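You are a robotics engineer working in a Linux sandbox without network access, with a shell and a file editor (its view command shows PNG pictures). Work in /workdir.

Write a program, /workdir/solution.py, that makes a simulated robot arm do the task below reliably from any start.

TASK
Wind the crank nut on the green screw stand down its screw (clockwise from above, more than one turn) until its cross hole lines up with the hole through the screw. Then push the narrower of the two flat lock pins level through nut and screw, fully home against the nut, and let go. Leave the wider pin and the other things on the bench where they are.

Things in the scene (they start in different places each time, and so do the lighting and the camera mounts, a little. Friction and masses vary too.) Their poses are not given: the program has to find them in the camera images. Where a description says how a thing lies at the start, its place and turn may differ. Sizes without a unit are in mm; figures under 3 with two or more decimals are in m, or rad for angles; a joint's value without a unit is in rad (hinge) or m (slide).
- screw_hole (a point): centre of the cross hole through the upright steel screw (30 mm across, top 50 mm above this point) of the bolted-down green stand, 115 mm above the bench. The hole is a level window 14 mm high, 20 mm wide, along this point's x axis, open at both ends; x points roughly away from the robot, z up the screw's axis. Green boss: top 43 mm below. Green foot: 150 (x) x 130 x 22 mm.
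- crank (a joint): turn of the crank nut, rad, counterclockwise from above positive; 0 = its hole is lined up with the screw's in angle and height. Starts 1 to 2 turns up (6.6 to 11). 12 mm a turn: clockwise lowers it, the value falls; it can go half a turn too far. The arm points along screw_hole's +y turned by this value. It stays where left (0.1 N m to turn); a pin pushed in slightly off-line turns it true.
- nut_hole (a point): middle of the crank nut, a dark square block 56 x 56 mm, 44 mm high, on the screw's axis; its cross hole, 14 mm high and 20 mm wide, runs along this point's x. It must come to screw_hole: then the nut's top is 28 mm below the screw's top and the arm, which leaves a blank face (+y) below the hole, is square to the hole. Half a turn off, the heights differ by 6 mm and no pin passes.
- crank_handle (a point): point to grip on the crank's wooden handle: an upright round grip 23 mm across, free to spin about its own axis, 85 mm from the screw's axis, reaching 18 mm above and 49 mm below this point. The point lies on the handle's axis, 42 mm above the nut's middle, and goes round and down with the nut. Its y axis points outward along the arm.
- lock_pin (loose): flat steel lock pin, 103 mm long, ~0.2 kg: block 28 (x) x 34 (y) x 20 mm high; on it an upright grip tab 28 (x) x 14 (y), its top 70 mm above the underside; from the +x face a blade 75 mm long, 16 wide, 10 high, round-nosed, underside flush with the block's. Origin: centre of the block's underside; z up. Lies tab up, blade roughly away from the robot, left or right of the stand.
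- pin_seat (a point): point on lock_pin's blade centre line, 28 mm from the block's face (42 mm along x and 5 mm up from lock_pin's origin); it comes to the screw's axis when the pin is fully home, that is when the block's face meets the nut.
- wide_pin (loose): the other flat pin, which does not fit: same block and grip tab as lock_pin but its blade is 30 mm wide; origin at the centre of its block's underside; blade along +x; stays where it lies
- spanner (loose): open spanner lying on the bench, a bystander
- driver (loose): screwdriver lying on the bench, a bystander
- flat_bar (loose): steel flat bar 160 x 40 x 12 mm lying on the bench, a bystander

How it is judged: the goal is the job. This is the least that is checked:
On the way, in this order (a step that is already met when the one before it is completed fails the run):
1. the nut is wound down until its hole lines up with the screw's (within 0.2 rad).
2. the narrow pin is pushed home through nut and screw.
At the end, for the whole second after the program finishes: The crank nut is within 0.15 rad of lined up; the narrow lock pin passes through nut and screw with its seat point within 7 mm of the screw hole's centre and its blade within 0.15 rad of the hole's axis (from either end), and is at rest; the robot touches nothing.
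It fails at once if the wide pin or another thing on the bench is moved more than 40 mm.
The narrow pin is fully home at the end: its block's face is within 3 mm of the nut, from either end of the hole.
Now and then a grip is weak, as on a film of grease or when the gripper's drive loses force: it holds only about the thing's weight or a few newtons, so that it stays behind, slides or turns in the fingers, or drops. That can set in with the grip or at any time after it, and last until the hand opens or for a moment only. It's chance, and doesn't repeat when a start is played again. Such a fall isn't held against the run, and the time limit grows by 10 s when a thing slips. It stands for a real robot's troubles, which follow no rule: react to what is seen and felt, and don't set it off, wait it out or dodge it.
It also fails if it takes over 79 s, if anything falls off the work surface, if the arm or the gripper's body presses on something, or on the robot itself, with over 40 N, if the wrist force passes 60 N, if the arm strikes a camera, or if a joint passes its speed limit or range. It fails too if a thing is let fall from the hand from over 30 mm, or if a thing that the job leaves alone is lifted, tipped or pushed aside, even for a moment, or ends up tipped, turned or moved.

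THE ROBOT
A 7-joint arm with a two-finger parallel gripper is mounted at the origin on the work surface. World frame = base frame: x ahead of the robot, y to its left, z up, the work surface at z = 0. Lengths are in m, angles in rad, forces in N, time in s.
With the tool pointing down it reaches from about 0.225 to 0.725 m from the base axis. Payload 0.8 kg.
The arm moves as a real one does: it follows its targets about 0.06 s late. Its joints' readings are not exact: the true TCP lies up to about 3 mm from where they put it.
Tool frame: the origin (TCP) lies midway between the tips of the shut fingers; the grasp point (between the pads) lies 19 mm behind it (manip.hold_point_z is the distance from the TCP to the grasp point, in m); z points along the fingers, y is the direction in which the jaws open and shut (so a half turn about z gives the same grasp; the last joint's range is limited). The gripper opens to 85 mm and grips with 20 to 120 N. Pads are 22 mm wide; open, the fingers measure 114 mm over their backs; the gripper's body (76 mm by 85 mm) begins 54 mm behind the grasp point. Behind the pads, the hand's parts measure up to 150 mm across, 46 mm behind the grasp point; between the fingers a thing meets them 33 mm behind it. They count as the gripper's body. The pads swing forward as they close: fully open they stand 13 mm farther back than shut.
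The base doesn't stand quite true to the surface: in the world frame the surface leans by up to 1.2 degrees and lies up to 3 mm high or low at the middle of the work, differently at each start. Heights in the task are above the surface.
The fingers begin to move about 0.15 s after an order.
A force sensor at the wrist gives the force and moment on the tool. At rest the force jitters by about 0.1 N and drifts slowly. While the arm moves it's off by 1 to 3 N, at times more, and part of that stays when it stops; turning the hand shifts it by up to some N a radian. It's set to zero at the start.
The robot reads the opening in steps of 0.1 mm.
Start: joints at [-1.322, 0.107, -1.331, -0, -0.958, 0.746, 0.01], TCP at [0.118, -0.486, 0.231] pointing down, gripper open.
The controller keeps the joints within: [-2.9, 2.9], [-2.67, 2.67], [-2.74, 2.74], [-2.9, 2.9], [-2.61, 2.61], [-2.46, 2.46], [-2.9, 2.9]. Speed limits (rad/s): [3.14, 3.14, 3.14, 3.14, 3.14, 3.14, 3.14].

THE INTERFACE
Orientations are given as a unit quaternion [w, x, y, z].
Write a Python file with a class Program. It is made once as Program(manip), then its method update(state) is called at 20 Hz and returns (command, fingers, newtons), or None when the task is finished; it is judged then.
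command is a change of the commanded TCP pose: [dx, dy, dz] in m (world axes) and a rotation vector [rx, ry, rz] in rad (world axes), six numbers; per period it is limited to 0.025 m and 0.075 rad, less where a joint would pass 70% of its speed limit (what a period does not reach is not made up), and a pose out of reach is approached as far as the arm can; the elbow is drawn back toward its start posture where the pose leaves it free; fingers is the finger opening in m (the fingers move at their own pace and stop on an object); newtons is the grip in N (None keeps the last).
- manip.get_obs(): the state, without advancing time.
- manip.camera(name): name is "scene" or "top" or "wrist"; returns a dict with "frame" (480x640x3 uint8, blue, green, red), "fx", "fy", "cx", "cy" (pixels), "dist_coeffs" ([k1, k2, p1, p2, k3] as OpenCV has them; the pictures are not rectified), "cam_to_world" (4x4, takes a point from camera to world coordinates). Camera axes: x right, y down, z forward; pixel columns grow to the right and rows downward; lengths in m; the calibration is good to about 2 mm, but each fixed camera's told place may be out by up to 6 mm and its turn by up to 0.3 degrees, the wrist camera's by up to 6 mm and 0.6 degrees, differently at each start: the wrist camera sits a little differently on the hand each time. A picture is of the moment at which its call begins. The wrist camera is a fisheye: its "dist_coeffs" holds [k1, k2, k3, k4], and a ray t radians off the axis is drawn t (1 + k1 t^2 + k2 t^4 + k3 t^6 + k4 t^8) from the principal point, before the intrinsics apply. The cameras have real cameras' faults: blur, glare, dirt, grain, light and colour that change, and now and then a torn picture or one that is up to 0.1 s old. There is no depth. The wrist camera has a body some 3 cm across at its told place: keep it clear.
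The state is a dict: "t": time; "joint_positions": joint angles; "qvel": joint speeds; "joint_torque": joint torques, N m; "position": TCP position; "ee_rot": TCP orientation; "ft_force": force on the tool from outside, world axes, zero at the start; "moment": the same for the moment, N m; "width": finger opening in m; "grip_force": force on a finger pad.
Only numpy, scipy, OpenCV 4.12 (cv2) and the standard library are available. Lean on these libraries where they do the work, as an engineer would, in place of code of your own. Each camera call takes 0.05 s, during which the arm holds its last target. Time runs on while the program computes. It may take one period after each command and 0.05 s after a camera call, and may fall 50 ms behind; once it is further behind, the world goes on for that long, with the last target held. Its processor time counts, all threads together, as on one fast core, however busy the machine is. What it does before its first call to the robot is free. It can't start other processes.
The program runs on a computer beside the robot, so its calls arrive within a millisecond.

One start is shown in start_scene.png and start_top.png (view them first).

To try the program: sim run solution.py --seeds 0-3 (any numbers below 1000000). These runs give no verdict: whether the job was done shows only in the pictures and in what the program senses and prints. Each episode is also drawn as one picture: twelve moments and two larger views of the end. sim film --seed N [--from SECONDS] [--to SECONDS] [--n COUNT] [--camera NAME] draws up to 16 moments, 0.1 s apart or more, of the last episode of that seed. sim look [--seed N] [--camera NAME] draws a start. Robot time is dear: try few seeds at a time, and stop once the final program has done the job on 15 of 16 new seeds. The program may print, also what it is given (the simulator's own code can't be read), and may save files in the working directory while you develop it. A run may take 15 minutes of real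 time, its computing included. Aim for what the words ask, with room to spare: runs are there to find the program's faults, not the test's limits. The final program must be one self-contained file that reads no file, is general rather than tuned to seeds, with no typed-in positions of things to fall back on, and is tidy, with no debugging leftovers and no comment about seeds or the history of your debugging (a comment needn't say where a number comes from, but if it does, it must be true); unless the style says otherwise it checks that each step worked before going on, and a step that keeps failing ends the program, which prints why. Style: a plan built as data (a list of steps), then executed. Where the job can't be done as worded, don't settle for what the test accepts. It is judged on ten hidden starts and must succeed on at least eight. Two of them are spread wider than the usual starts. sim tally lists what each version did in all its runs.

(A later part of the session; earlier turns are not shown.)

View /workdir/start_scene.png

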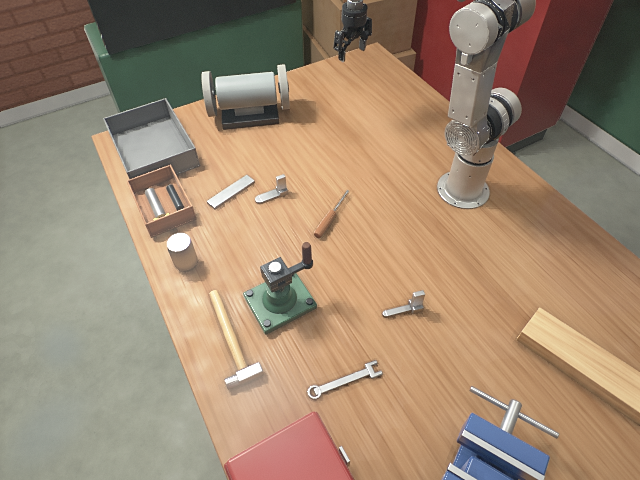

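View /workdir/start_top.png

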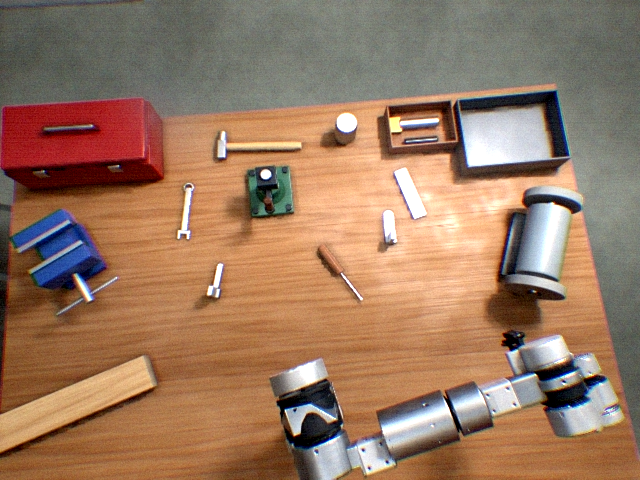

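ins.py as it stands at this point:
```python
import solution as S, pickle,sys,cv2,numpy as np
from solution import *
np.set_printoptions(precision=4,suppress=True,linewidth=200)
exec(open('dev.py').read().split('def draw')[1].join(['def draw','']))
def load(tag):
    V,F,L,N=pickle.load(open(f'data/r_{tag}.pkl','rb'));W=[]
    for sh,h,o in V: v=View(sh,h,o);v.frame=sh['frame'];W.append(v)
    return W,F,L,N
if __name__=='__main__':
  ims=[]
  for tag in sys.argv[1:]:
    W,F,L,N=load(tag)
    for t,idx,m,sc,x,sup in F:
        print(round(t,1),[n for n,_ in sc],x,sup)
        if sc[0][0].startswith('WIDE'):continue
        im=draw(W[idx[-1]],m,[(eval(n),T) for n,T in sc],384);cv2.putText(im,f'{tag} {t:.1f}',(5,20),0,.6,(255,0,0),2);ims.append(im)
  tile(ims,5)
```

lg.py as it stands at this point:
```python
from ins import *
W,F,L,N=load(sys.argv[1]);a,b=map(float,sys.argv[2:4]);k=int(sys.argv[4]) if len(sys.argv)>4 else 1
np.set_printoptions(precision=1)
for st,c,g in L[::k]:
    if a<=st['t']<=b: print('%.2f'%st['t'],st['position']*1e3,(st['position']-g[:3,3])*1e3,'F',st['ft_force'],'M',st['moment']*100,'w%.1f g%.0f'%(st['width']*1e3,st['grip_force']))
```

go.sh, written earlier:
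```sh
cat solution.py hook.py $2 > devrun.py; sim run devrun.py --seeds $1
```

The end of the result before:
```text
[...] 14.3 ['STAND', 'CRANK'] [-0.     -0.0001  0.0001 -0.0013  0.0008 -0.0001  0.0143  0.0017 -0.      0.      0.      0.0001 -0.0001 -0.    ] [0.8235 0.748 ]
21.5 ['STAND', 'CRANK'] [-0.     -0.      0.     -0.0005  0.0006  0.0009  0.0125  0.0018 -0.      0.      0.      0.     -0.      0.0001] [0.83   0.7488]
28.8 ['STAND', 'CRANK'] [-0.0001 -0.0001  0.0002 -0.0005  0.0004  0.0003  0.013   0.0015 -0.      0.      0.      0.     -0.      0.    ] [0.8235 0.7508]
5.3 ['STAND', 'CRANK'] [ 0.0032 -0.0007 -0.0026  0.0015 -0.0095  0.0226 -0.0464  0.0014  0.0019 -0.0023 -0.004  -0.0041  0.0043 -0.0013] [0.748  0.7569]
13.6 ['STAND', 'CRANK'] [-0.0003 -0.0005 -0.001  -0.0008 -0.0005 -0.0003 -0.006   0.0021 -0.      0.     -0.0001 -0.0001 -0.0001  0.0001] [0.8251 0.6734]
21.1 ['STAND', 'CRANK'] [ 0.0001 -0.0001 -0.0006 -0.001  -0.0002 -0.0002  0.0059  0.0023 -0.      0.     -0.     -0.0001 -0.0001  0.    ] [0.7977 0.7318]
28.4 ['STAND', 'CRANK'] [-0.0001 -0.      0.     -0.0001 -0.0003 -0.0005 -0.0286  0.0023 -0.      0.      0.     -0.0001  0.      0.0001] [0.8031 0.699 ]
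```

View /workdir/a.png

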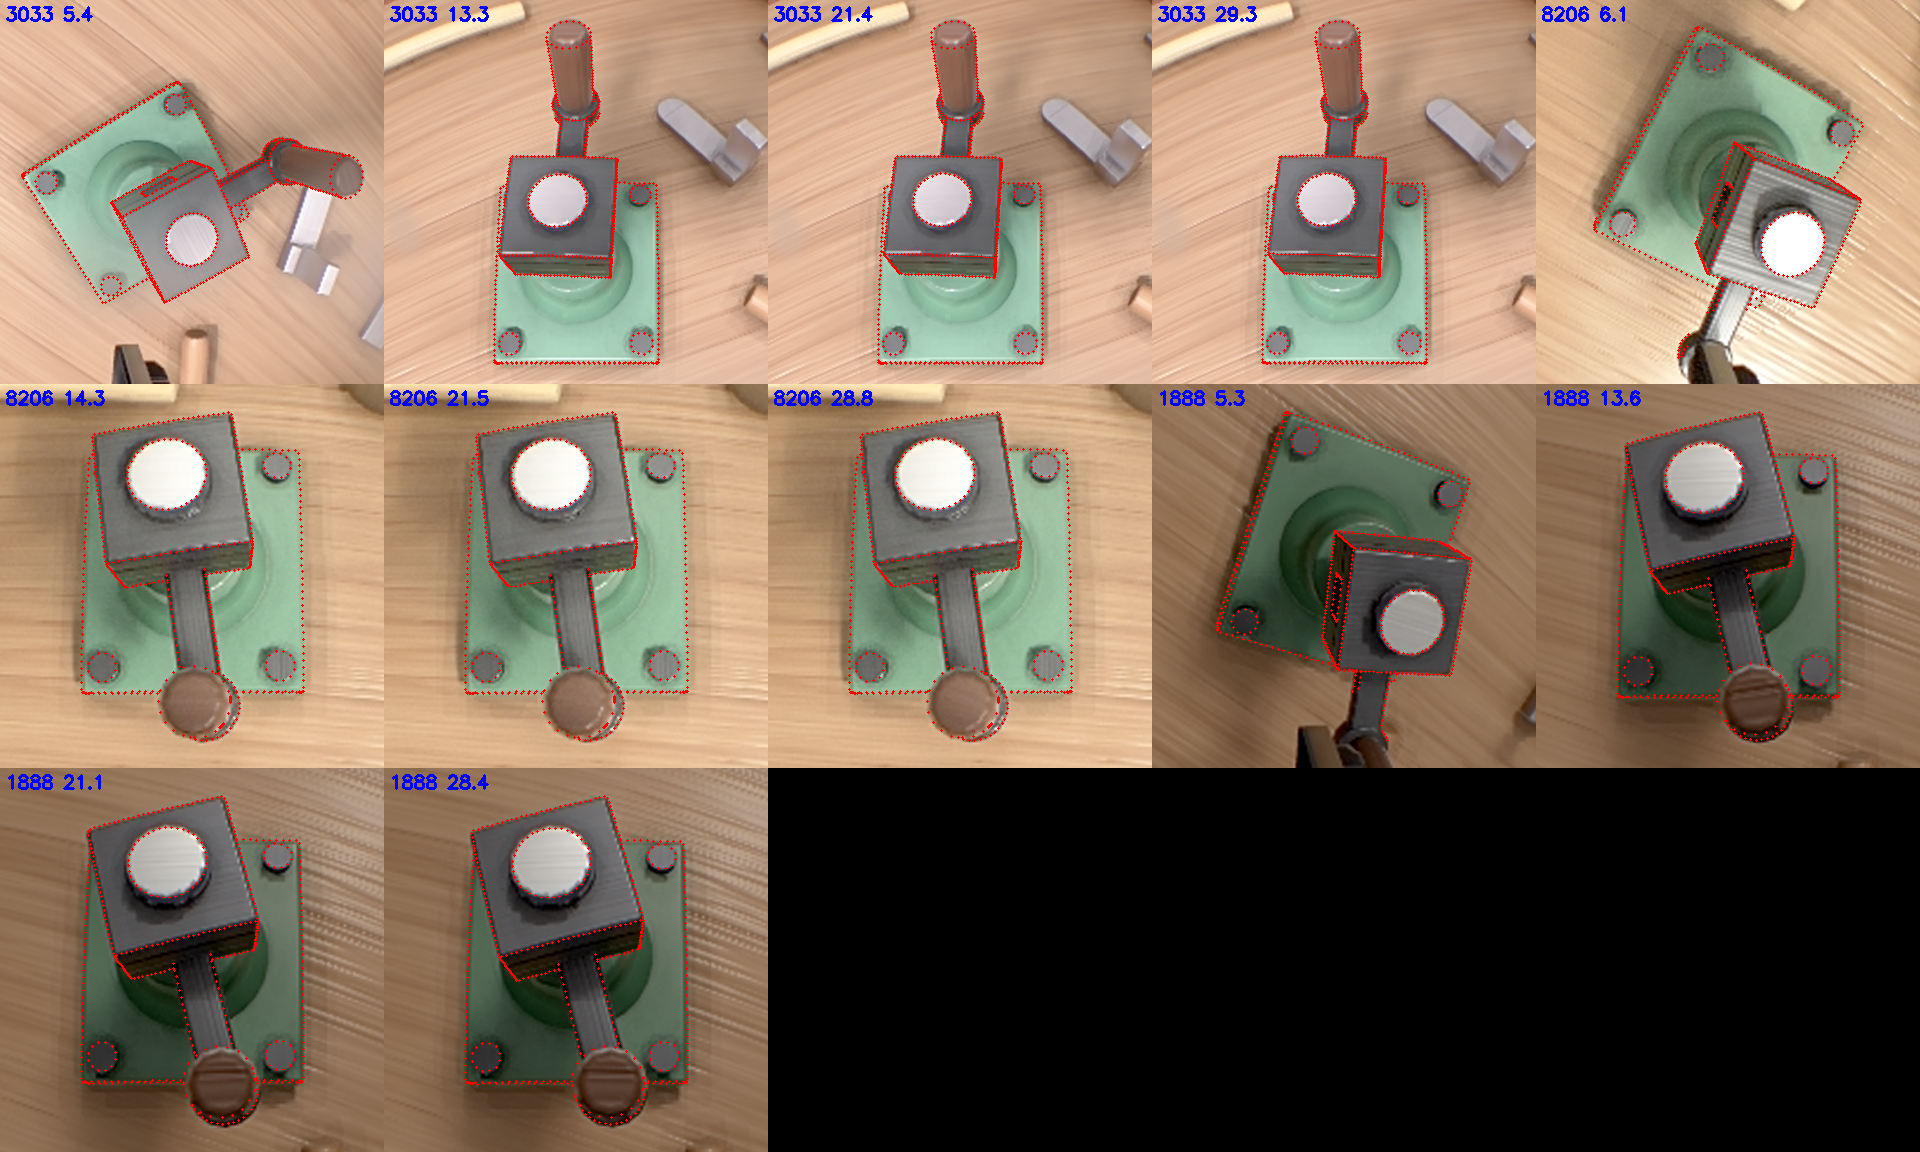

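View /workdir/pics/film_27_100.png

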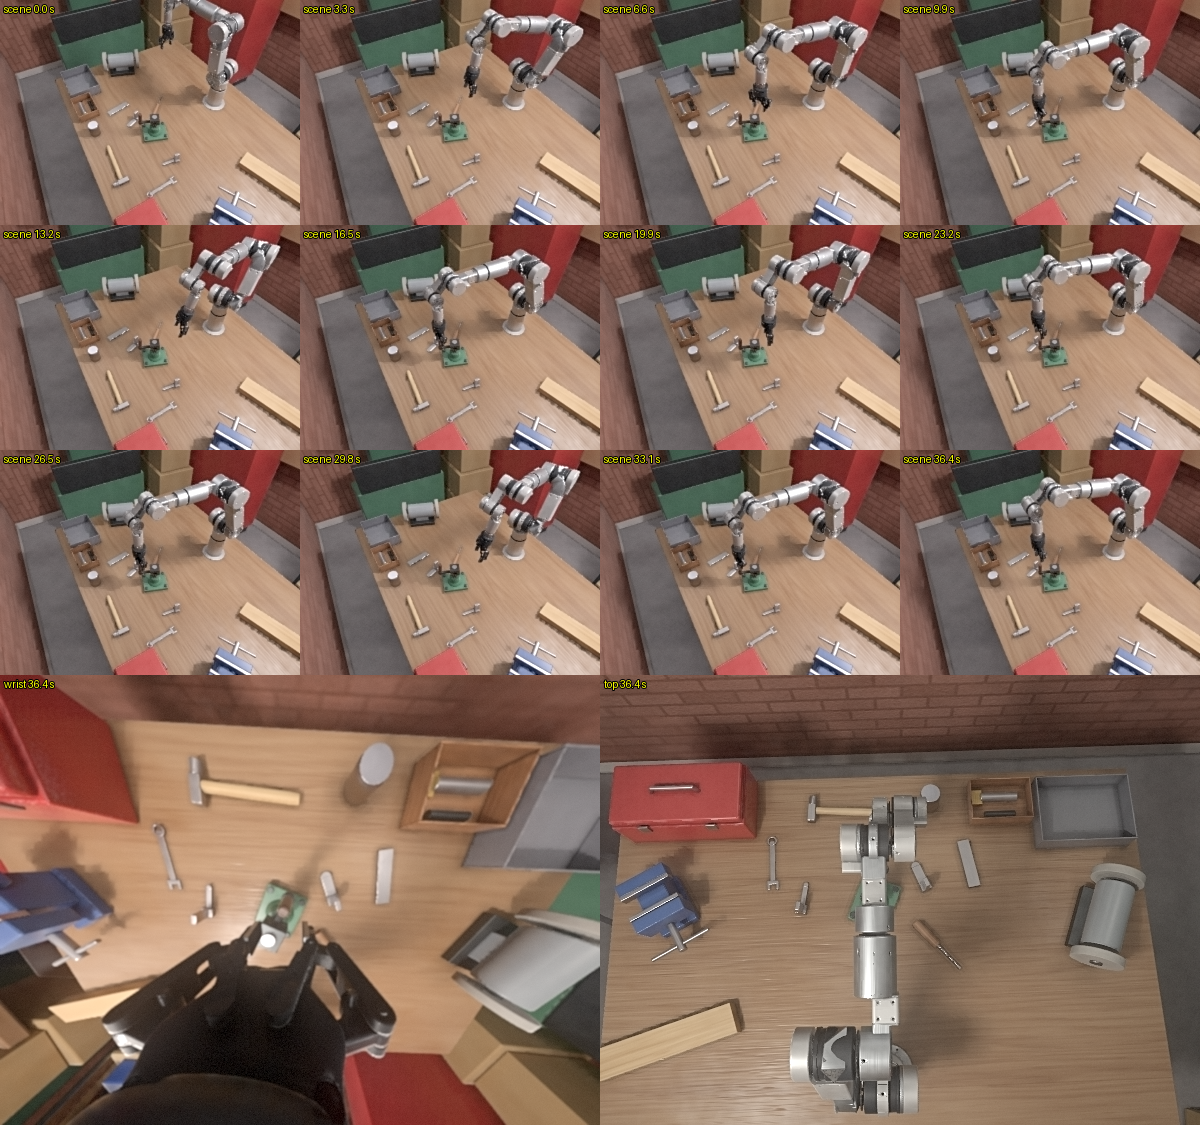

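```bash
cd /workdir; cat > t5.py <<'E'
from ins import *
for tag in '3033 8206 1888 9347 6256 9585 8021 3928'.split():
    W,F,L,N=load(tag)
    t,idx,m,sc,x,sup=F[0];St=sc[0][1];Nn=sc[1][1];rel=inv(St)@Nn;a=heading(rel)%(2*np.pi)+2*np.pi
    o=[]
    for v in W[:5]:
        def build(x):
            s=St@pose(x[:3],(0,0,x[3]));return m,[(STAND,s),(CRANK,nut_pose(s,a+x[4],a*LEAD+x[5]))]
        x,sup=fit(build,[.008,.008,.004,.01,.1,.005],[v],(6,6,4,3,2,2));o.append('%.3f %+.1f'%(a+x[4],x[5]*1e3))
    print(tag,round(a,3),o)
E
python3 t5.py; python3 ins.py 6977 >/dev/null; python3 lg.py 6977 25.5 27.1 2; python3 lg.py 6977 33.8 35.3 2;  python3 lg.py 6977 52.5 55 2
```

View /workdir/a.png

```text
3033 10.94 ['10.925 +0.7', '10.925 +0.7', '10.934 +1.4', '10.937 +1.6', '10.945 +1.6']
8206 7.992 ['7.941 +0.8', '7.969 +1.4', '7.993 +0.8', '7.992 +1.6', '7.992 +1.5']
1888 8.087 ['8.046 +1.8', '8.057 +0.7', '8.088 +1.1', '8.087 +2.1', '8.082 +1.0']
9347 8.122 ['8.084 +0.6', '8.101 +0.2', '8.123 +1.2', '8.120 +1.8', '8.118 +1.3']
6256 8.49 ['8.490 +0.3', '8.491 +0.4', '8.492 +0.7', '8.489 -0.0', '8.490 +0.8']
9585 8.438 ['8.445 -0.2', '8.449 +0.1', '8.442 -0.4', '8.436 +0.0', '8.435 -0.0']
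8021 10.434 ['10.436 -0.2', '10.431 -0.2', '10.433 +0.1', '10.431 +1.0', '10.440 +0.8']
3928 8.939 ['8.950 -0.3', '8.945 -0.0', '8.944 -0.4', '8.933 +0.3', '8.941 +0.3']
25.57 [493.  372.9  27.8] [-0.7 -0.4 -0.4] F [ 0.1 -0.  -0.1] M [-19.3  11.9   1.3] w45.0 g0
25.68 [493.  372.9  27.9] [-0.6 -0.3 -0.3] F [ 0.3  0.  -0.4] M [-19.6  12.2   0.3] w45.0 g0
25.77 [493.5 373.2  28.4] [-0.1 -0.   0.3] F [ 0.4  0.2 -0.3] M [-19.1  12.5  -0.2] w45.0 g0
25.88 [493.5 373.2  28.4] [-0.1 -0.   0.3] F [ 0.4  0.1 -0.4] M [-19.7   8.8  -0.2] w39.1 g0
25.98 [493.5 373.3  28.4] [-0.1  0.   0.3] F [ 0.2  0.2 -0.3] M [-18.3  12.5   1. ] w24.2 g0
26.07 [493.8 373.3  28.8] [0.2 0.  0.7] F [-0.1  0.5 -1. ] M [-30.1  14.3  -1.4] w12.9 g98
26.18 [493.8 373.2  28.6] [ 0.2 -0.1  0.5] F [-0.3 -0.7  1.8] M [-15.7   5.5  -0.9] w12.9 g98
26.27 [493.8 373.2  28.6] [ 0.2 -0.  -1.2] F [ 0.4 -0.2  0.3] M [-17.5   7.5  -2.6] w12.9 g98
26.38 [492.9 372.7  28.4] [-0.7 -0.5 -6.1] F [ 1.6  1.  -0.9] M [-21.    6.5  -1.1] w13.9 g8
26.48 [491.5 371.7  31.7] [ -2.1  -1.5 -10.1] F [ 0.5 -0.3 -0.9] M [-26.4  13.1   0.1] w14.0 g6
26.57 [492.6 372.7  40.9] [ -1.   -0.5 -10. ] F [-0.3 -0.5 -0.4] M [-18.6  14.6   1.5] w14.0 g5
26.68 [493.5 373.   51.2] [-0.1 -0.1 -9.2] F [-0.6  0.2 -0. ] M [-15.7  16.    1.8] w14.0 g4
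26.77 [493.7 373.1  61.3] [ 0.1  0.  -8.1] F [ 0.6 -0.6 -0.2] M [-17.9  13.5   0.8] w13.9 g6
26.88 [493.7 373.   70.4] [ 0.1 -0.  -6.3] F [ 0.5  0.9 -0.4] M [-20.4  12.4   1.5] w13.6 g6
26.98 [494.  373.1  78. ] [ 0.4  0.1 -3.5] F [-0.2  0.3  0.1] M [-18.7  12.   -1.1] w3.8 g0
27.07 [493.9 373.1  83. ] [  0.3   0.1 -14.1] F [ 0.2  0.6 -0.6] M [-16.1   5.2   1.9] w0.0 g0
33.89 [492.5 372.3  26.3] [ 0.2 -0.   0.2] F [ 0.3  0.1 -0.2] M [-22.2  10.9   0.6] w45.0 g0
33.99 [492.1 372.1  25.8] [-0.2 -0.2 -0.2] F [ 0.2 -0.4 -0.6] M [-22.4  10.9   0.8] w45.0 g0
34.09 [492.5 372.3  26.3] [ 0.2 -0.   0.3] F [ 0.4 -0.5 -0. ] M [-19.2   9.6  -1.3] w45.0 g0
34.19 [492.1 372.1  25.8] [-0.2 -0.2 -0.2] F [ 0.1 -0.3 -0.3] M [-23.3  12.8   1.9] w31.8 g0
34.29 [492.5 372.3  26.2] [ 0.2 -0.1  0.2] F [ 0.3 -0.3 -0.3] M [-21.   10.   -0.4] w16.8 g0
34.39 [492.7 372.3  26.4] [ 0.3 -0.   0.4] F [0.7 0.5 0. ] M [-12.7  11.9   0. ] w12.9 g98
34.49 [492.6 372.3  26.4] [ 0.3 -0.  -0. ] F [ 0.4 -0.2  1.4] M [-16.4  10.3  -0.7] w12.9 g99
34.59 [492.3 372.2  26.2] [ 0.  -0.1 -3.5] F [ 1.2  0.6 -0.9] M [-16.6   7.   -1.5] w13.9 g17
34.69 [490.5 371.4  27.7] [-1.8 -0.9 -8.1] F [-0.1 -0.3 -1.6] M [-25.6   7.1  -1.6] w14.0 g6
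34.79 [490.2 371.6  34. ] [ -2.1  -0.7 -10.1] F [ 0.8 -0.3 -1.3] M [-22.7  16.1   2.4] w14.0 g5
34.89 [491.3 372.2  43.9] [-1.  -0.  -9.6] F [ 0.   0.2 -0.8] M [-20.1  16.    1.9] w14.0 g4
34.99 [492.  372.4  54.3] [-0.3  0.2 -8.6] F [-0.8  0.3 -0.7] M [-18.   15.    4.7] w14.0 g3
35.09 [492.1 372.3  63.9] [-0.2  0.2 -7.3] F [ 0.2 -0.1 -1. ] M [-20.   16.7   1.5] w13.9 g5
35.19 [492.3 372.3  72.2] [-0.   0.2 -5.1] F [-1.1  0.4 -0.6] M [-19.5  16.2   1. ] w13.5 g5
35.29 [492.8 372.4  78.7] [ 0.5  0.3 -6.8] F [ 0.3  0.2 -0. ] M [-20.   10.6   0.2] w1.3 g0
52.50 [482.2 -86.8 134.8] [-4.5  0.7 -1.1] F [-1.2  0.4 -5.8] M [13.7 76.2  1.5] w12.9 g98
52.60 [485.7 -87.5 134.6] [-2.5  0.3 -1.1] F [-0.7 -0.1 -6.7] M [12.3 76.1  0.4] w12.9 g98
52.70 [486.6 -87.6 134.5] [-3.   0.4 -0.8] F [-1.4  0.5 -7. ] M [15.3 85.3 -0.7] w12.9 g98
52.80 [488.3 -87.9 134.4] [-2.8  0.4 -0.6] F [-1.5  0.1 -7.6] M [14.3 89.7  0.6] w12.9 g98
52.90 [489.7 -88.1 134.3] [-3.   0.4 -0.4] F [-2.8  1.  -6.4] M [ 18.  104.3   0.8] w12.9 g98
53.00 [489.8 -88.1 134.3] [-4.3  0.6 -0.3] F [-5.9  1.5 -2.9] M [ 23.9 153.1  -0.6] w12.9 g99
53.10 [489.8 -88.1 134.2] [-3.1  0.4 -0.4] F [-8.   2.  -0.7] M [ 32.4 187.6   0.4] w12.9 g99
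53.20 [489.8 -88.1 134.3] [-1.9  0.2 -0.3] F [-6.9  1.7 -3.2] M [ 32.6 174.7   2.3] w12.9 g99
53.30 [489.8 -88.1 134.4] [-0.8  0.  -0.2] F [-4.9  1.3 -5.2] M [ 24.3 151.9  -1.4] w12.9 g98
53.40 [489.8 -88.1 134.4] [ 0.4 -0.2 -0.2] F [-3.7  1.2 -6.7] M [ 20.9 135.3  -0.2] w12.9 g98
53.50 [489.7 -88.1 134.4] [ 0.4 -0.1 -0.2] F [-1.9  0.6 -8.4] M [ 15.6 114.1  -1.3] w12.9 g98
53.60 [489.7 -88.1 134.4] [ 0.3 -0.1 -0.2] F [-1.5  0.6 -9. ] M [ 17.  110.8   0.2] w12.9 g98
53.70 [498.3 -89.7 141.6] [ 9.  -1.8  7. ] F [ 1.4 -0.5  1.2] M [-0.5  1.7 -2.2] w26.2 g0
53.80 [495.6 -89.  139.6] [ 6.2 -1.1  4.2] F [-0.3  0.5 -1.1] M [ 6.1 25.6  0.5] w39.6 g0
53.90 [495.  -88.9 140.3] [ 5.7 -1.  -1.3] F [ 1.1 -0.2  0.3] M [ 3.4 12.8  0.3] w39.9 g0
54.00 [490.  -88.2 141.9] [  0.6  -0.1 -11.1] F [-0.5 -0.3 -1.6] M [ 2.7 26.9  0. ] w39.9 g0
54.10 [490.1 -88.1 153.3] [  0.7   0.  -13.8] F [-0.4 -0.9 -0.1] M [ 3.5 19.  -0.1] w39.9 g0
54.20 [491.1 -88.2 169.1] [  1.7  -0.  -12.1] F [-0.5  0.1  0.4] M [ 3.5 18.6 -0.4] w39.9 g0
54.30 [490.6 -88.2 183.2] [ 1.3  0.1 -9.3] F [0.6 0.9 0.7] M [ 4.9 19.  -1.4] w39.9 g0
54.40 [490.7 -88.2 194.6] [ 1.4  0.1 -4.2] F [-0.2  0.2  0.4] M [ 2.9 17.8 -0.3] w39.9 g0
54.50 [490.6 -88.3 200.6] [ 2.5 -0.3  0.9] F [0.3 0.6 0.3] M [ 3.3 18.5  0.6] w39.9 g0
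54.60 [488.3 -88.  200.3] [ 9.4 -1.7 -0.6] F [ 0.7 -0.   0.7] M [ 2.7 11.5  0.3] w39.9 g0
54.70 [477.8 -86.1 199.7] [13.7 -2.6 -3.1] F [-0.3  0.7 -0. ] M [ 2.7 16.2  1.4] w45.9 g0
54.80 [463.7 -83.6 202.8] [14.4 -3.  -2. ] F [0.1 0.6 0.9] M [ 3.1 12.9  1.5] w60.5 g0
54.90 [449.2 -81.1 205.7] [ 9.1 -2.2 -0.3] F [ 0.1 -0.4 -0.3] M [ 1.3 15.7  0.3] w74.6 g0
55.00 [440.4 -79.3 207.1] [ 1.5 -0.7  1. ] F [-0.5  0.3  0.2] M [ 2.1 14.9 -0. ] w84.8 g0
```

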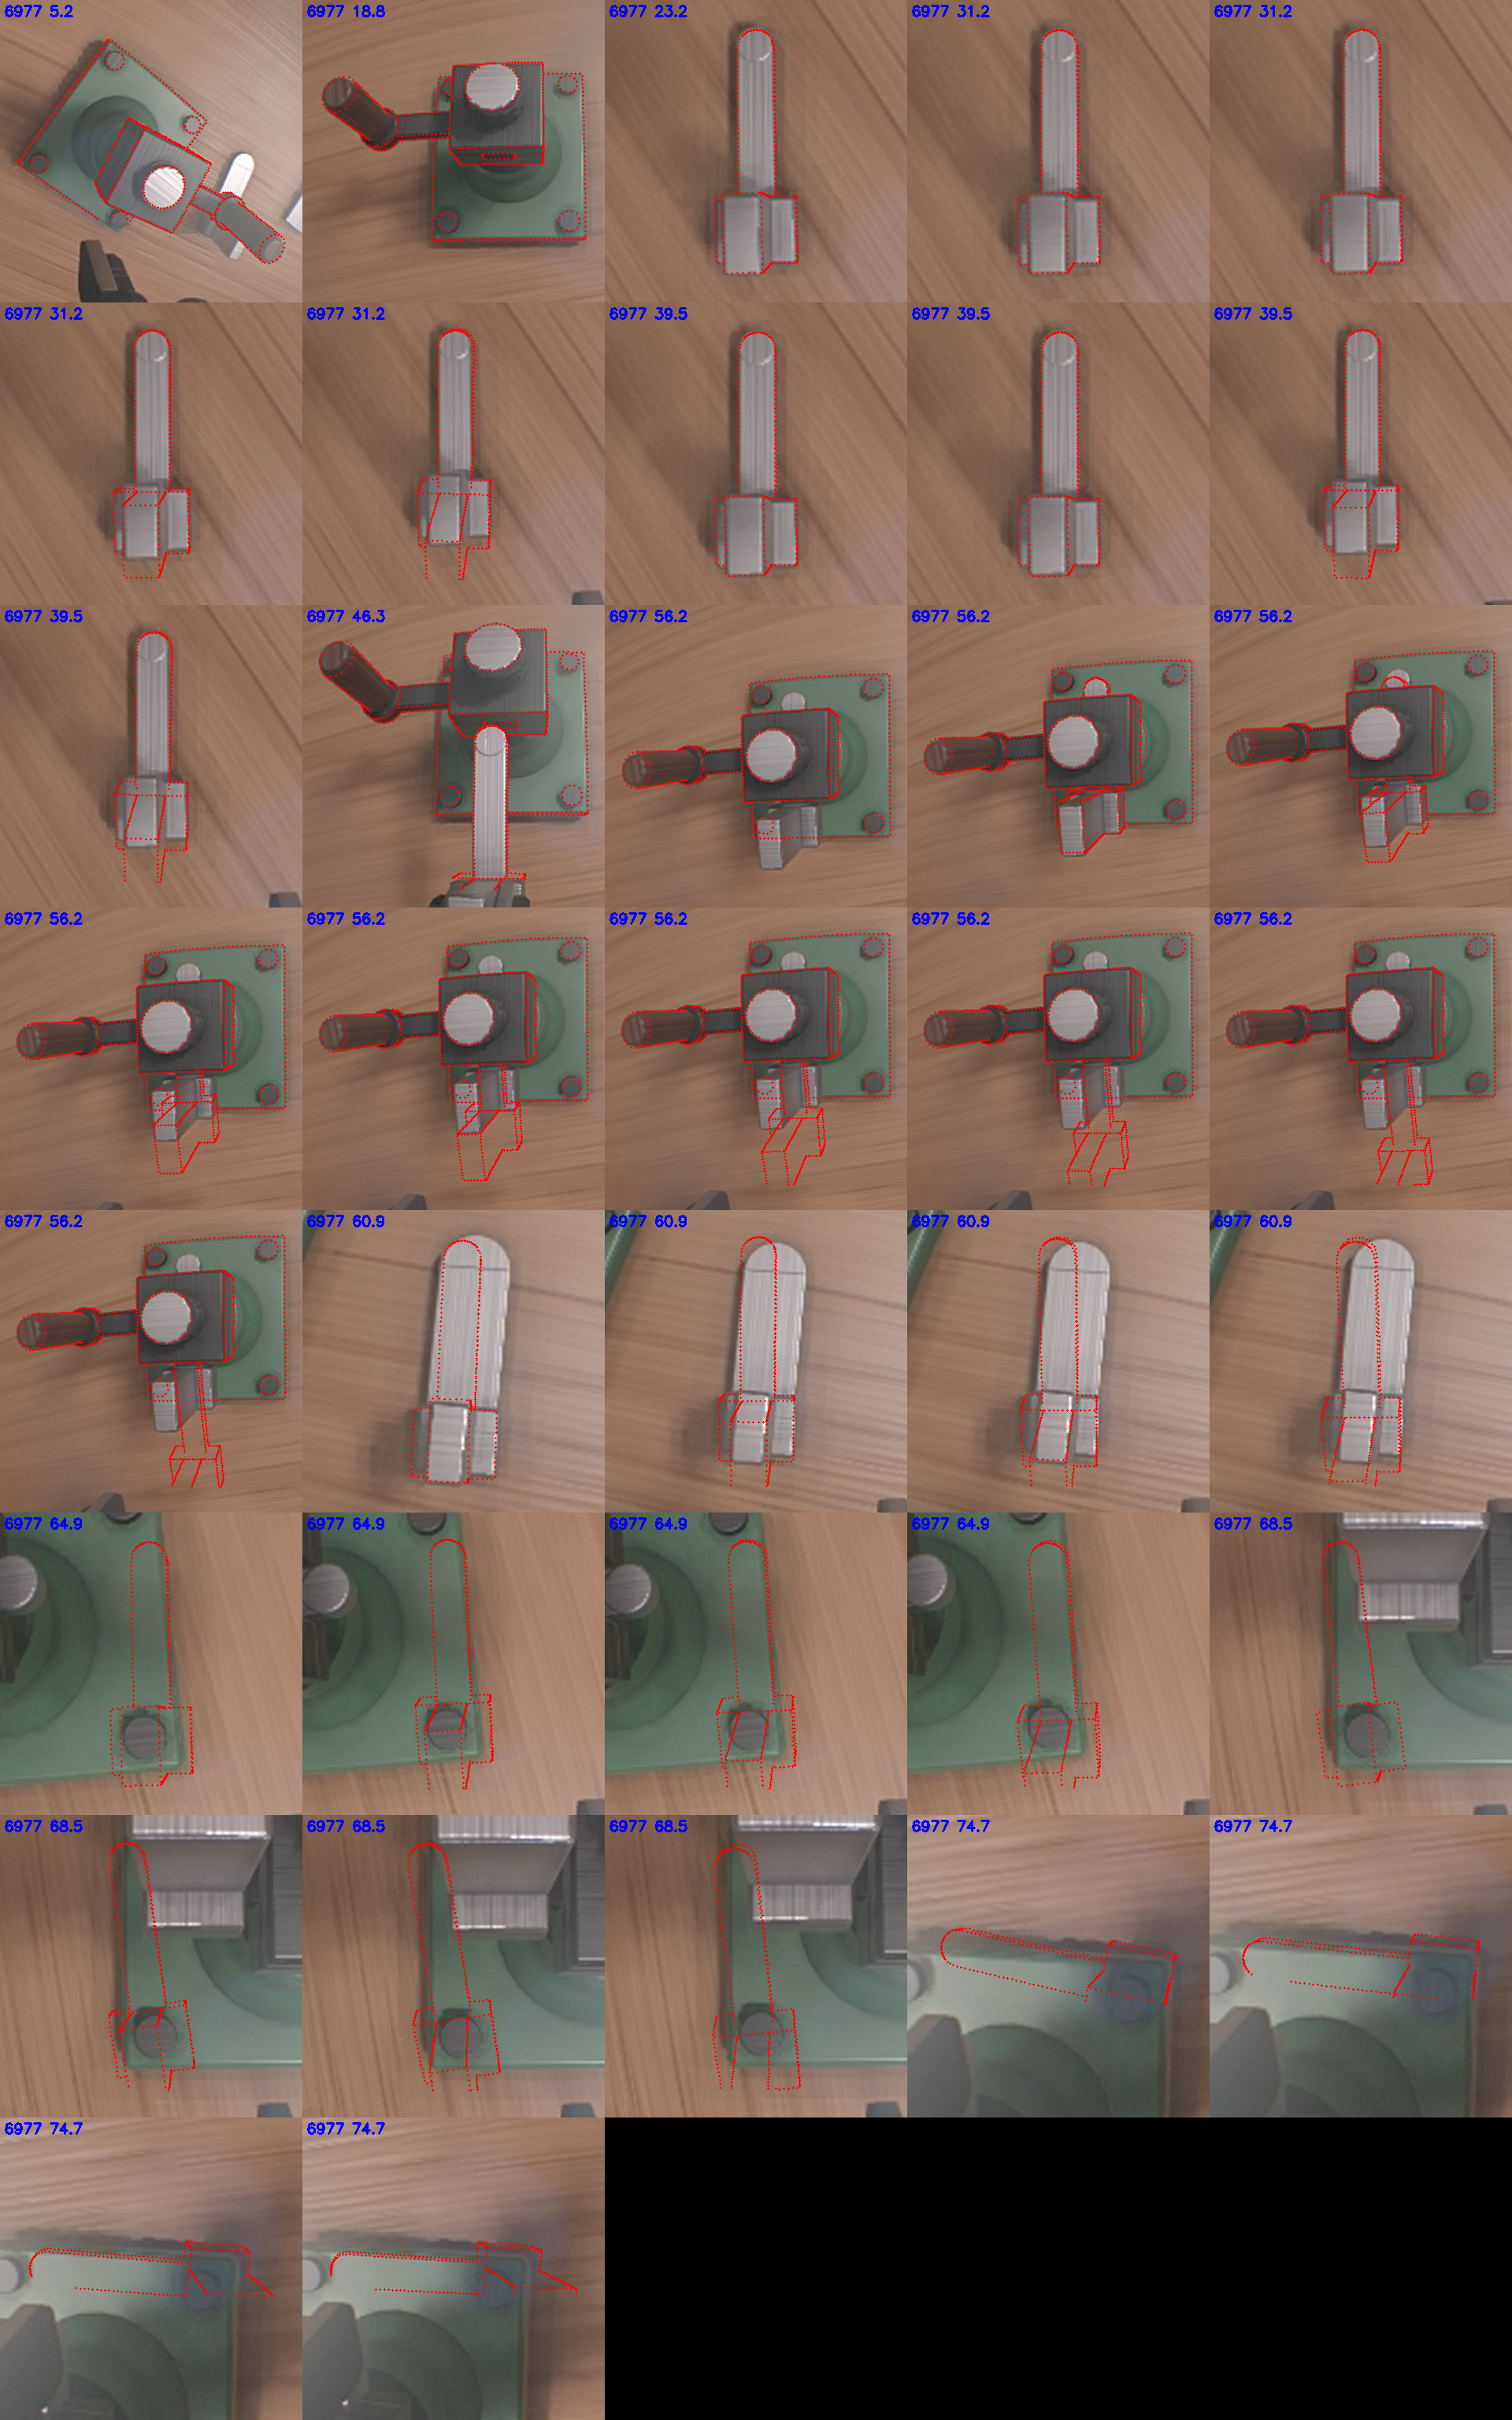

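```bash
cd /workdir; python3 - <<'E'
from ins import *
for tag in '3033 8206 1888'.split():
    W,F,L,N=load(tag)
    for t1 in [t for t,n in N if n.startswith('grip_handle done')]:
        st=[st for st,c,g in L if st['t']<=t1][-1]; print(tag,(st['position']*1e3).round(1),st['ft_force'].round(1))
E
sim film --seed 101 --from 0 --to 1.5 --n 4 --camera top; python3 lg.py 6977 50.3 52.6 2
```

```text
3033 [589.8 -20.1 157.1] [ 0.2 -0.8 -0.3]
3033 [588.9 -20.  158.1] [-0.1 -4.3  2.3]
3033 [588.7 -20.  158.7] [ 0.1 -4.2  1.5]
3033 [588.8 -20.  158.7] [ 0.2 -4.3  1.4]
8206 [608.9 -61.3 156.9] [-1.5  4.7  5.4]
8206 [610.1 -61.4 157.4] [-0.2  4.9  4.9]
8206 [609.3 -61.4 157.5] [-1.8  5.1  5. ]
8206 [609.9 -61.5 157.9] [-0.5  5.1  4.3]
1888 [432.7 -34.3 151.7] [-0.5  4.2  4.5]
1888 [432.4 -35.2 150.2] [0.7 4.5 3.6]
1888 [432.4 -36.2 149.7] [0.  4.2 4.2]
1888 [432.6 -37.2 149.7] [-0.1  4.1  4.2]
picture: /workdir/pics/part_3_101.png
50.30 [410.7 -75.  135.7] [-2.   0.3 -0.7] F [ 0.   0.3 -2.1] M [ 5.7 31.6  1.6] w12.9 g98
50.40 [412.1 -75.2 135.8] [-2.1  0.3 -0.7] F [ 0.4  0.7 -1.7] M [ 5.5 31.7  1.7] w12.9 g98
50.50 [414.3 -75.5 136.4] [-1.4  0.2  0. ] F [ 0.2  0.1 -1.6] M [ 4.5 27.7 -1.1] w12.9 g98
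50.60 [415.6 -75.7 136.4] [-1.5  0.3  0. ] F [-0.1 -0.1 -1.5] M [ 5.8 30.  -1. ] w12.9 g98
50.70 [417.2 -75.9 136.5] [-1.5  0.3  0.1] F [-0.  -0.3 -1.6] M [ 5.6 32.7 -0.1] w12.9 g98
50.80 [418.7 -76.2 136.6] [-1.4  0.3  0.2] F [ 0.1  0.2 -1.9] M [ 4.6 29.4 -0. ] w12.9 g98
50.90 [420.2 -76.4 136.6] [-1.4  0.3  0.2] F [ 0.3 -0.6 -1.9] M [ 4.6 32.3 -0.6] w12.9 g98
51.00 [421.7 -76.7 136.6] [-1.4  0.3  0.2] F [-0.1 -0.  -1.7] M [ 4.1 32.3  0.6] w12.9 g98
51.10 [423.2 -76.9 136.7] [-2.9  0.5  0.2] F [ 0.5 -0.2 -1.5] M [ 5.1 31.2 -2.3] w12.9 g98
51.20 [425.6 -77.2 136.6] [-4.9  1.   0.2] F [-0.6  0.3 -1.1] M [ 8.3 35.6  0.2] w12.9 g98
51.30 [430.9 -78.2 136.8] [-4.   0.7  0.3] F [-0.1  0.2 -1.5] M [ 6.8 29.1  1.2] w12.9 g98
51.40 [435.1 -78.9 136.5] [-4.2  0.8  0.1] F [-0.2  0.1 -2. ] M [ 6.  32.  -1.3] w12.9 g98
51.50 [439.5 -79.6 136.4] [-4.3  0.8  0. ] F [ 0.1  0.6 -1.9] M [ 5.3 29.7  1. ] w12.9 g98
51.60 [444.  -80.3 136.5] [-4.2  0.8  0.1] F [-0.  -0.  -1.8] M [ 4.8 30.4  1.5] w12.9 g98
51.70 [448.4 -81.  136.5] [-4.3  0.8  0.1] F [-0.3 -0.1 -1.7] M [ 6.5 31.8  0.5] w12.9 g98
51.80 [452.7 -81.8 136.5] [-4.4  0.8  0.1] F [ 0.  -0.2 -2.2] M [ 5.  34.8  0.6] w12.9 g98
51.90 [456.9 -82.6 136.2] [-4.7  0.7 -0.2] F [-0.1  0.3 -2. ] M [ 6.5 36.7  0.4] w12.9 g98
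52.00 [461.  -83.3 136. ] [-5.   0.8 -0.4] F [ 0.2  0.  -2.4] M [ 7.  41.4  1.1] w12.9 g98
52.10 [465.2 -83.9 135.8] [-5.2  0.9 -0.6] F [ 0.4  0.5 -3.7] M [ 8.4 48.  -1. ] w12.9 g98
52.20 [469.4 -84.6 135.6] [-5.5  0.9 -0.8] F [ 0.1  0.7 -3.3] M [ 9.5 55.4 -1.4] w12.9 g98
52.30 [473.6 -85.3 135.3] [-5.7  1.  -0.9] F [-1.2  1.1 -4.2] M [ 9.7 60.7  2. ] w12.9 g98
52.40 [477.9 -86.  135.1] [-5.9  1.  -1. ] F [-1.5  0.8 -4.7] M [13.4 71.3  2.2] w12.9 g98
52.50 [482.2 -86.8 134.8] [-4.5  0.7 -1.1] F [-1.2  0.4 -5.8] M [13.7 76.2  1.5] w12.9 g98
52.60 [485.7 -87.5 134.6] [-2.5  0.3 -1.1] F [-0.7 -0.1 -6.7] M [12.3 76.1  0.4] w12.9 g98
```

```bash
cd /workdir; cat > x14.py <<'E'

_P2=Program
class Program(_P2):
    def execute(s):
        arm=s.arm
        yield from s.survey()
        yield from s.grip_handle()
        off=difference(arm.goal, s.on_handle(s.crank))[:3]
        for sign,n in ((1,110),(-1,60)):
          for i in range(n):
            Nn=nut_pose(s.stand,s.crank,0); out,up=Nn[:3,1:3].T; ccw=-Nn[:3,0]
            f=-arm.load@ccw*sign
            s.crank+=sign*np.clip((30-f)*.0006,-.02,.015)
            off=off+out*give(arm.load@out,1.5)+up*give(arm.load@up,2)
            yield from arm.step(moved(s.on_handle(s.crank),off))
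            p=apply(inv(s.stand),(arm.pose@inv(s.to_tcp))[:3,3])
            if i%6==0: print(sign,round(s.crank,3),'at',round((np.arctan2(p[1],p[0])-np.pi/2)%(2*np.pi)+2*np.pi,3),round(p[2]*1e3,1),(Nn[:3,:3].T@arm.load).round(1))
        yield from arm.relax()
        yield from s.leave_handle()
        yield from s.attempt(s.check_crank); print(_FITS[-1][4][6:8])
        s.report('giving')
E
sh go.sh 127 x14.py; sh go.sh 100 x14.py
```

```text
seed 127: ran (23.62 s, 0.97 s of it while the program computed)
  peaks (forces smoothed over 0.04 s; joint_speed as a share of its limit): {'wrist_N': 27.73, 'joint_speed': 0.39}
  printed:
      5.4 s  the crank is 8.09 rad up
    tag 1888
    1 8.102 at 8.017 173.7 [ 5.2 -2.7  4.5]
    1 8.179 at 8.021 173.6 [12.8 -4.9  6.2]
    1 8.237 at 8.035 173.6 [16.5 -5.4  6. ]
    1 8.283 at 8.048 173.7 [19.1 -6.2  5.8]
    1 8.319 at 8.061 173.7 [19.9 -5.7  5.6]
    1 8.351 at 8.062 173.7 [22.5 -6.1  4.8]
    1 8.379 at 8.075 173.7 [23.6 -5.6  4.6]
    1 8.403 at 8.087 173.7 [23.4 -4.9  3.6]
    1 8.424 at 8.098 173.7 [23.4 -4.   2.7]
    1 8.444 at 8.1 173.7 [25.3 -4.2  3.7]
    1 8.463 at 8.112 173.7 [25.5 -3.5  3.2]
    1 8.479 at 8.135 173.7 [24.2 -1.7  2.7]
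    1 8.498 at 8.136 173.7 [25.4 -3.1  3.2]
    1 8.512 at 8.137 173.7 [26.6 -3.7  2.9]
    1 8.529 at 8.16 173.7 [25.8 -2.3  3. ]
    1 8.542 at 8.161 173.7 [26.9 -2.7  2.8]
    1 8.555 at 8.184 173.7 [26.  -2.   2.8]
    1 8.568 at 8.185 173.7 [27.  -2.6  2.4]
    1 8.578 at 8.196 173.7 [27.  -1.1  2.4]
    -1 8.565 at 8.196 173.7 [27.3 -1.9  2.7]
    -1 8.475 at 8.193 173.9 [20.3  1.3 -2.1]
    -1 8.385 at 8.189 174.1 [11.7  3.4 -5.7]
    -1 8.295 at 8.184 174.1 [ 3.   4.6 -7.3]
    -1 8.205 at 8.18 174.3 [-5.5  5.3 -9.1]
    -1 8.129 at 8.177 174.3 [-12.6   5.7  -8.2]
    -1 8.075 at 8.175 174.4 [-18.2   4.8  -7.1]
    -1 8.039 at 8.173 174.4 [-21.8   4.4  -6. ]
    -1 8.013 at 8.172 174.4 [-23.9   4.4  -4.7]
    -1 7.994 at 8.171 174.4 [-25.9   3.8  -4.3]
     21.9 s  the crank is at 8.240 rad
     21.9 s  check_crank failed: the holes are not lined up
    [0.00640232 0.0016854 ]
     21.9 s  giving
seed 127 drawn, picture: /workdir/pics/film_31_127.png
1 run
seed 100: ran (23.27 s, 0.97 s of it while the program computed)
  peaks (forces smoothed over 0.04 s; joint_speed as a share of its limit): {'wrist_N': 27.28, 'joint_speed': 0.44}
  printed:
      5.5 s  the crank is 10.94 rad up
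    tag 3033
    1 10.955 at 10.924 177.9 [1.1 0.2 0.6]
    1 11.038 at 10.929 177.9 [10.7 -0.2  2.1]
    1 11.102 at 10.944 177.9 [15.4 -0.5  2. ]
    1 11.149 at 10.958 177.8 [18.2 -0.7  2.7]
    1 11.185 at 10.973 177.9 [20.9 -1.2  2.8]
    1 11.215 at 10.974 177.9 [22.8 -2.2  2. ]
    1 11.242 at 10.987 177.9 [24.2 -1.6  1.7]
    1 11.265 at 11.002 178.0 [25.  -1.9  1.1]
    1 11.288 at 11.032 178.1 [24.4 -1.6  0.7]
    1 11.309 at 11.048 178.1 [25.2 -1.7  0.9]
    1 11.331 at 11.079 178.2 [23.1 -1.2  0.2]
    1 11.353 at 11.095 178.2 [23.4 -1.6  0.3]
    1 11.374 at 11.128 178.3 [22.9 -0.7 -0.5]
    1 11.396 at 11.144 178.3 [24.4 -0.7 -1.3]
    1 11.418 at 11.177 178.3 [22.5  0.5 -1. ]
    1 11.442 at 11.193 178.4 [24.4  0.3 -0.8]
    1 11.463 at 11.225 178.4 [21.3  0.2 -2. ]
    1 11.487 at 11.241 178.4 [22.4 -0.3 -1. ]
    1 11.514 at 11.261 178.5 [23.  -1.3 -2.2]
    -1 11.503 at 11.287 178.5 [21.3 -0.3 -2.3]
    -1 11.413 at 11.283 178.4 [13.5  1.6 -1.6]
    -1 11.323 at 11.278 178.3 [ 5.8  2.6 -0.8]
    -1 11.233 at 11.273 178.2 [-2.3  2.3 -1.2]
    -1 11.152 at 11.268 178.2 [-11.8   2.   -3.1]
    -1 11.095 at 11.265 178.2 [-17.4   1.2  -3. ]
    -1 11.055 at 11.263 178.2 [-21.1   0.2  -2.9]
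    -1 11.026 at 11.262 178.2 [-23.3  -0.4  -2.9]
    -1 11.005 at 11.261 178.2 [-25.2  -1.2  -2.8]
    -1 10.99 at 11.26 178.2 [-26.5  -1.4  -2.6]
     21.5 s  the crank is at 11.293 rad
     21.5 s  check_crank failed: the holes are not lined up
    [0.00979069 0.00164069]
     21.5 s  giving
seed 100 drawn, picture: /workdir/pics/film_32_100.png
1 run
```

```bash
cd /workdir; python3 - <<'E'
s=open('x14.py').read()
s=s.replace("((1,110),(-1,60))","((1,260),(-1,80))").replace("(30-f)*.0006","(36-f)*.001").replace("i%6==0","i%8==0")
s=s.replace("            p=apply","            easy=easy+1 if f<4 else 0\n            if sign>0 and easy>14: print('FREE',i); break\n            p=apply").replace("        for sign","        easy=0\n        for sign")
open('x14.py','w').write(s)
E
sh go.sh 127 x14.py; sh go.sh 100 x14.py
```

```text
seed 127: ran (32.1 s, 0.9 s of it while the program computed)
  peaks (forces smoothed over 0.04 s; joint_speed as a share of its limit): {'wrist_N': 35.36, 'joint_speed': 0.39}
  printed:
      5.4 s  the crank is 8.09 rad up
    tag 1888
    1 8.102 at 8.016 173.7 [ 5.  -2.7  4.3]
    1 8.222 at 8.033 173.6 [15.4 -5.4  6.2]
    1 8.34 at 8.06 173.6 [22.  -7.1  6.5]
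    1 8.428 at 8.076 173.5 [27.  -8.5  6.5]
    1 8.495 at 8.101 173.5 [28.8 -8.2  5.9]
    1 8.545 at 8.115 173.5 [30.7 -6.7  5.4]
    1 8.585 at 8.128 173.5 [31.9 -6.   4.3]
    1 8.62 at 8.153 173.5 [32.6 -5.   3.7]
    1 8.649 at 8.177 173.5 [32.1 -4.   3.2]
    1 8.677 at 8.201 173.5 [31.9 -3.1  3.4]
    1 8.702 at 8.203 173.5 [33.6 -3.5  2.9]
    1 8.725 at 8.227 173.6 [34.  -2.5  2.6]
    1 8.742 at 8.251 173.6 [33.3 -1.6  2.7]
    1 8.762 at 8.264 173.6 [33.3 -1.7  2.4]
    1 8.779 at 8.288 173.6 [33.5 -0.7  1.8]
    1 8.794 at 8.289 173.6 [34.7 -1.6  2.6]
    1 8.813 at 8.313 173.6 [34.3 -0.7  2.2]
    1 8.83 at 8.337 173.6 [33.9 -0.3  2. ]
    1 8.844 at 8.36 173.7 [33.   0.3  1.4]
    1 8.86 at 8.362 173.6 [34.6 -0.2  1.9]
    1 8.874 at 8.385 173.7 [34.5  1.   2.2]
    1 8.886 at 8.409 173.7 [33.6  1.7  1.8]
    1 8.899 at 8.41 173.7 [35.2  1.3  2.1]
    1 8.916 at 8.434 173.7 [34.3  1.3  1.9]
    1 8.929 at 8.457 173.7 [34.2  1.8  1.7]
    1 8.94 at 8.475 173.7 [32.1  4.2  0.9]
    1 8.959 at 8.482 173.7 [34.6  2.1  2.3]
    1 8.974 at 8.506 173.7 [34.2  2.4  1.5]
    1 8.988 at 8.529 173.7 [33.9  3.2  1.2]
    1 9.0 at 8.53 173.7 [34.8  1.7  1.9]
    1 9.016 at 8.554 173.7 [34.7  2.3  1.6]
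    1 9.03 at 8.577 173.7 [34.3  2.7  1.2]
    1 9.044 at 8.601 173.7 [33.8  3.1  1.1]
    -1 9.035 at 8.602 173.7 [34.5  2.3  2. ]
    -1 8.915 at 8.597 173.9 [24.4  4.3 -3.8]
    -1 8.795 at 8.592 173.9 [14.3  6.1 -7. ]
    -1 8.675 at 8.589 174.1 [ 4.5  5.2 -8.5]
    -1 8.555 at 8.586 174.2 [-5.3  5.9 -9.6]
    -1 8.435 at 8.582 174.4 [-14.6   5.3  -9.3]
    -1 8.321 at 8.578 174.7 [-24.9   4.  -10. ]
    -1 8.256 at 8.575 174.8 [-30.7   3.6  -7.8]
    -1 8.222 at 8.573 174.7 [-33.3   3.1  -5.5]
    -1 8.207 at 8.573 174.7 [-34.7   2.7  -4.3]
     30.4 s  the crank is at 8.614 rad
     30.4 s  check_crank failed: the holes are not lined up
    [-0.01875188  0.00158477]
     30.4 s  giving
seed 127 drawn, picture: /workdir/pics/film_33_127.png
1 run
seed 100: ran (31.42 s, 0.97 s of it while the program computed)
  peaks (forces smoothed over 0.04 s; joint_speed as a share of its limit): {'wrist_N': 36.02, 'joint_speed': 0.43}
  printed:
      5.5 s  the crank is 10.94 rad up
    tag 3033
    1 10.955 at 10.924 177.9 [0.8 0.5 0.2]
    1 11.075 at 10.943 177.8 [13.3  0.4  2.7]
    1 11.195 at 10.962 177.9 [22.1 -1.7  2.4]
    1 11.294 at 11.032 178.0 [23.8 -1.7  1.5]
    1 11.398 at 11.14 178.3 [22.3 -0.4 -0.8]
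    1 11.509 at 11.255 178.5 [22.1  0.  -1.7]
    1 11.623 at 11.379 178.6 [21.  -0.8 -3.1]
    1 11.742 at 11.505 178.8 [20.7 -0.6 -3.3]
    1 11.862 at 11.632 178.9 [19.8 -0.4 -4.5]
    1 11.982 at 11.76 179.0 [19.1 -0.2 -4.3]
    1 12.102 at 11.888 179.0 [18.8  0.6 -4.6]
    1 12.222 at 12.015 179.1 [17.9  0.4 -4.2]
    1 12.342 at 12.141 179.1 [17.1  0.9 -4.1]
    1 12.462 at 12.267 179.1 [16.1  0.9 -3.8]
    1 12.582 at 12.393 179.1 [15.9  0.9 -4.1]
    1 12.702 at 12.518 179.0 [15.2  0.8 -3.2]
    1 12.822 at 6.36 179.0 [14.4  1.1 -3.8]
    1 12.942 at 6.485 179.0 [14.   1.8 -3.1]
    1 13.062 at 6.611 179.0 [13.3  1.5 -3. ]
    1 13.182 at 6.737 179.0 [12.3  1.7 -3. ]
    1 13.302 at 6.863 179.0 [11.9  1.1 -2.6]
    1 13.422 at 6.917 179.1 [18.1  0.1 -6. ]
    1 13.533 at 6.947 179.3 [24.9 -1.  -8.5]
    1 13.605 at 6.961 179.3 [29.6 -1.3 -7.7]
    1 13.647 at 6.972 179.3 [32.1 -1.6 -6.3]
    1 13.673 at 6.975 179.3 [33.4 -1.9 -4.1]
    1 13.691 at 6.979 179.3 [34.5 -1.7 -3.5]
    1 13.704 at 6.985 179.3 [34.7 -1.6 -3.4]
    1 13.712 at 6.985 179.3 [35.5 -1.4 -2.9]
    1 13.716 at 6.986 179.3 [35.5 -1.6 -2.6]
    1 13.72 at 6.99 179.3 [35.4 -1.2 -1.9]
    1 13.722 at 6.991 179.3 [35.9 -1.5 -2.2]
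    1 13.723 at 6.991 179.3 [36.  -1.4 -2. ]
    -1 13.708 at 6.991 179.3 [36.1 -1.5 -2.1]
    -1 13.588 at 6.985 179.1 [23.8  1.1  6.7]
    -1 13.468 at 6.979 179.0 [12.6  2.3  9.9]
    -1 13.348 at 6.973 179.0 [ 3.   1.7 10.9]
    -1 13.228 at 6.962 179.0 [-5.1  1.3 11.3]
    -1 13.108 at 6.946 178.9 [-12.8  -0.2  10.4]
    -1 12.988 at 6.921 178.8 [-18.   -1.6   9.8]
    -1 12.877 at 6.9 178.8 [-25.   -2.1   9.6]
    -1 12.805 at 6.884 178.8 [-28.9  -3.2   6.6]
    -1 12.757 at 6.876 178.8 [-31.4  -3.4   5.7]
     29.6 s  the crank is at 13.211 rad
     29.6 s  check_crank failed: the holes are not lined up
    [-0.00557229  0.00084535]
     29.6 s  giving
seed 100 drawn, picture: /workdir/pics/film_34_100.png
1 run
```

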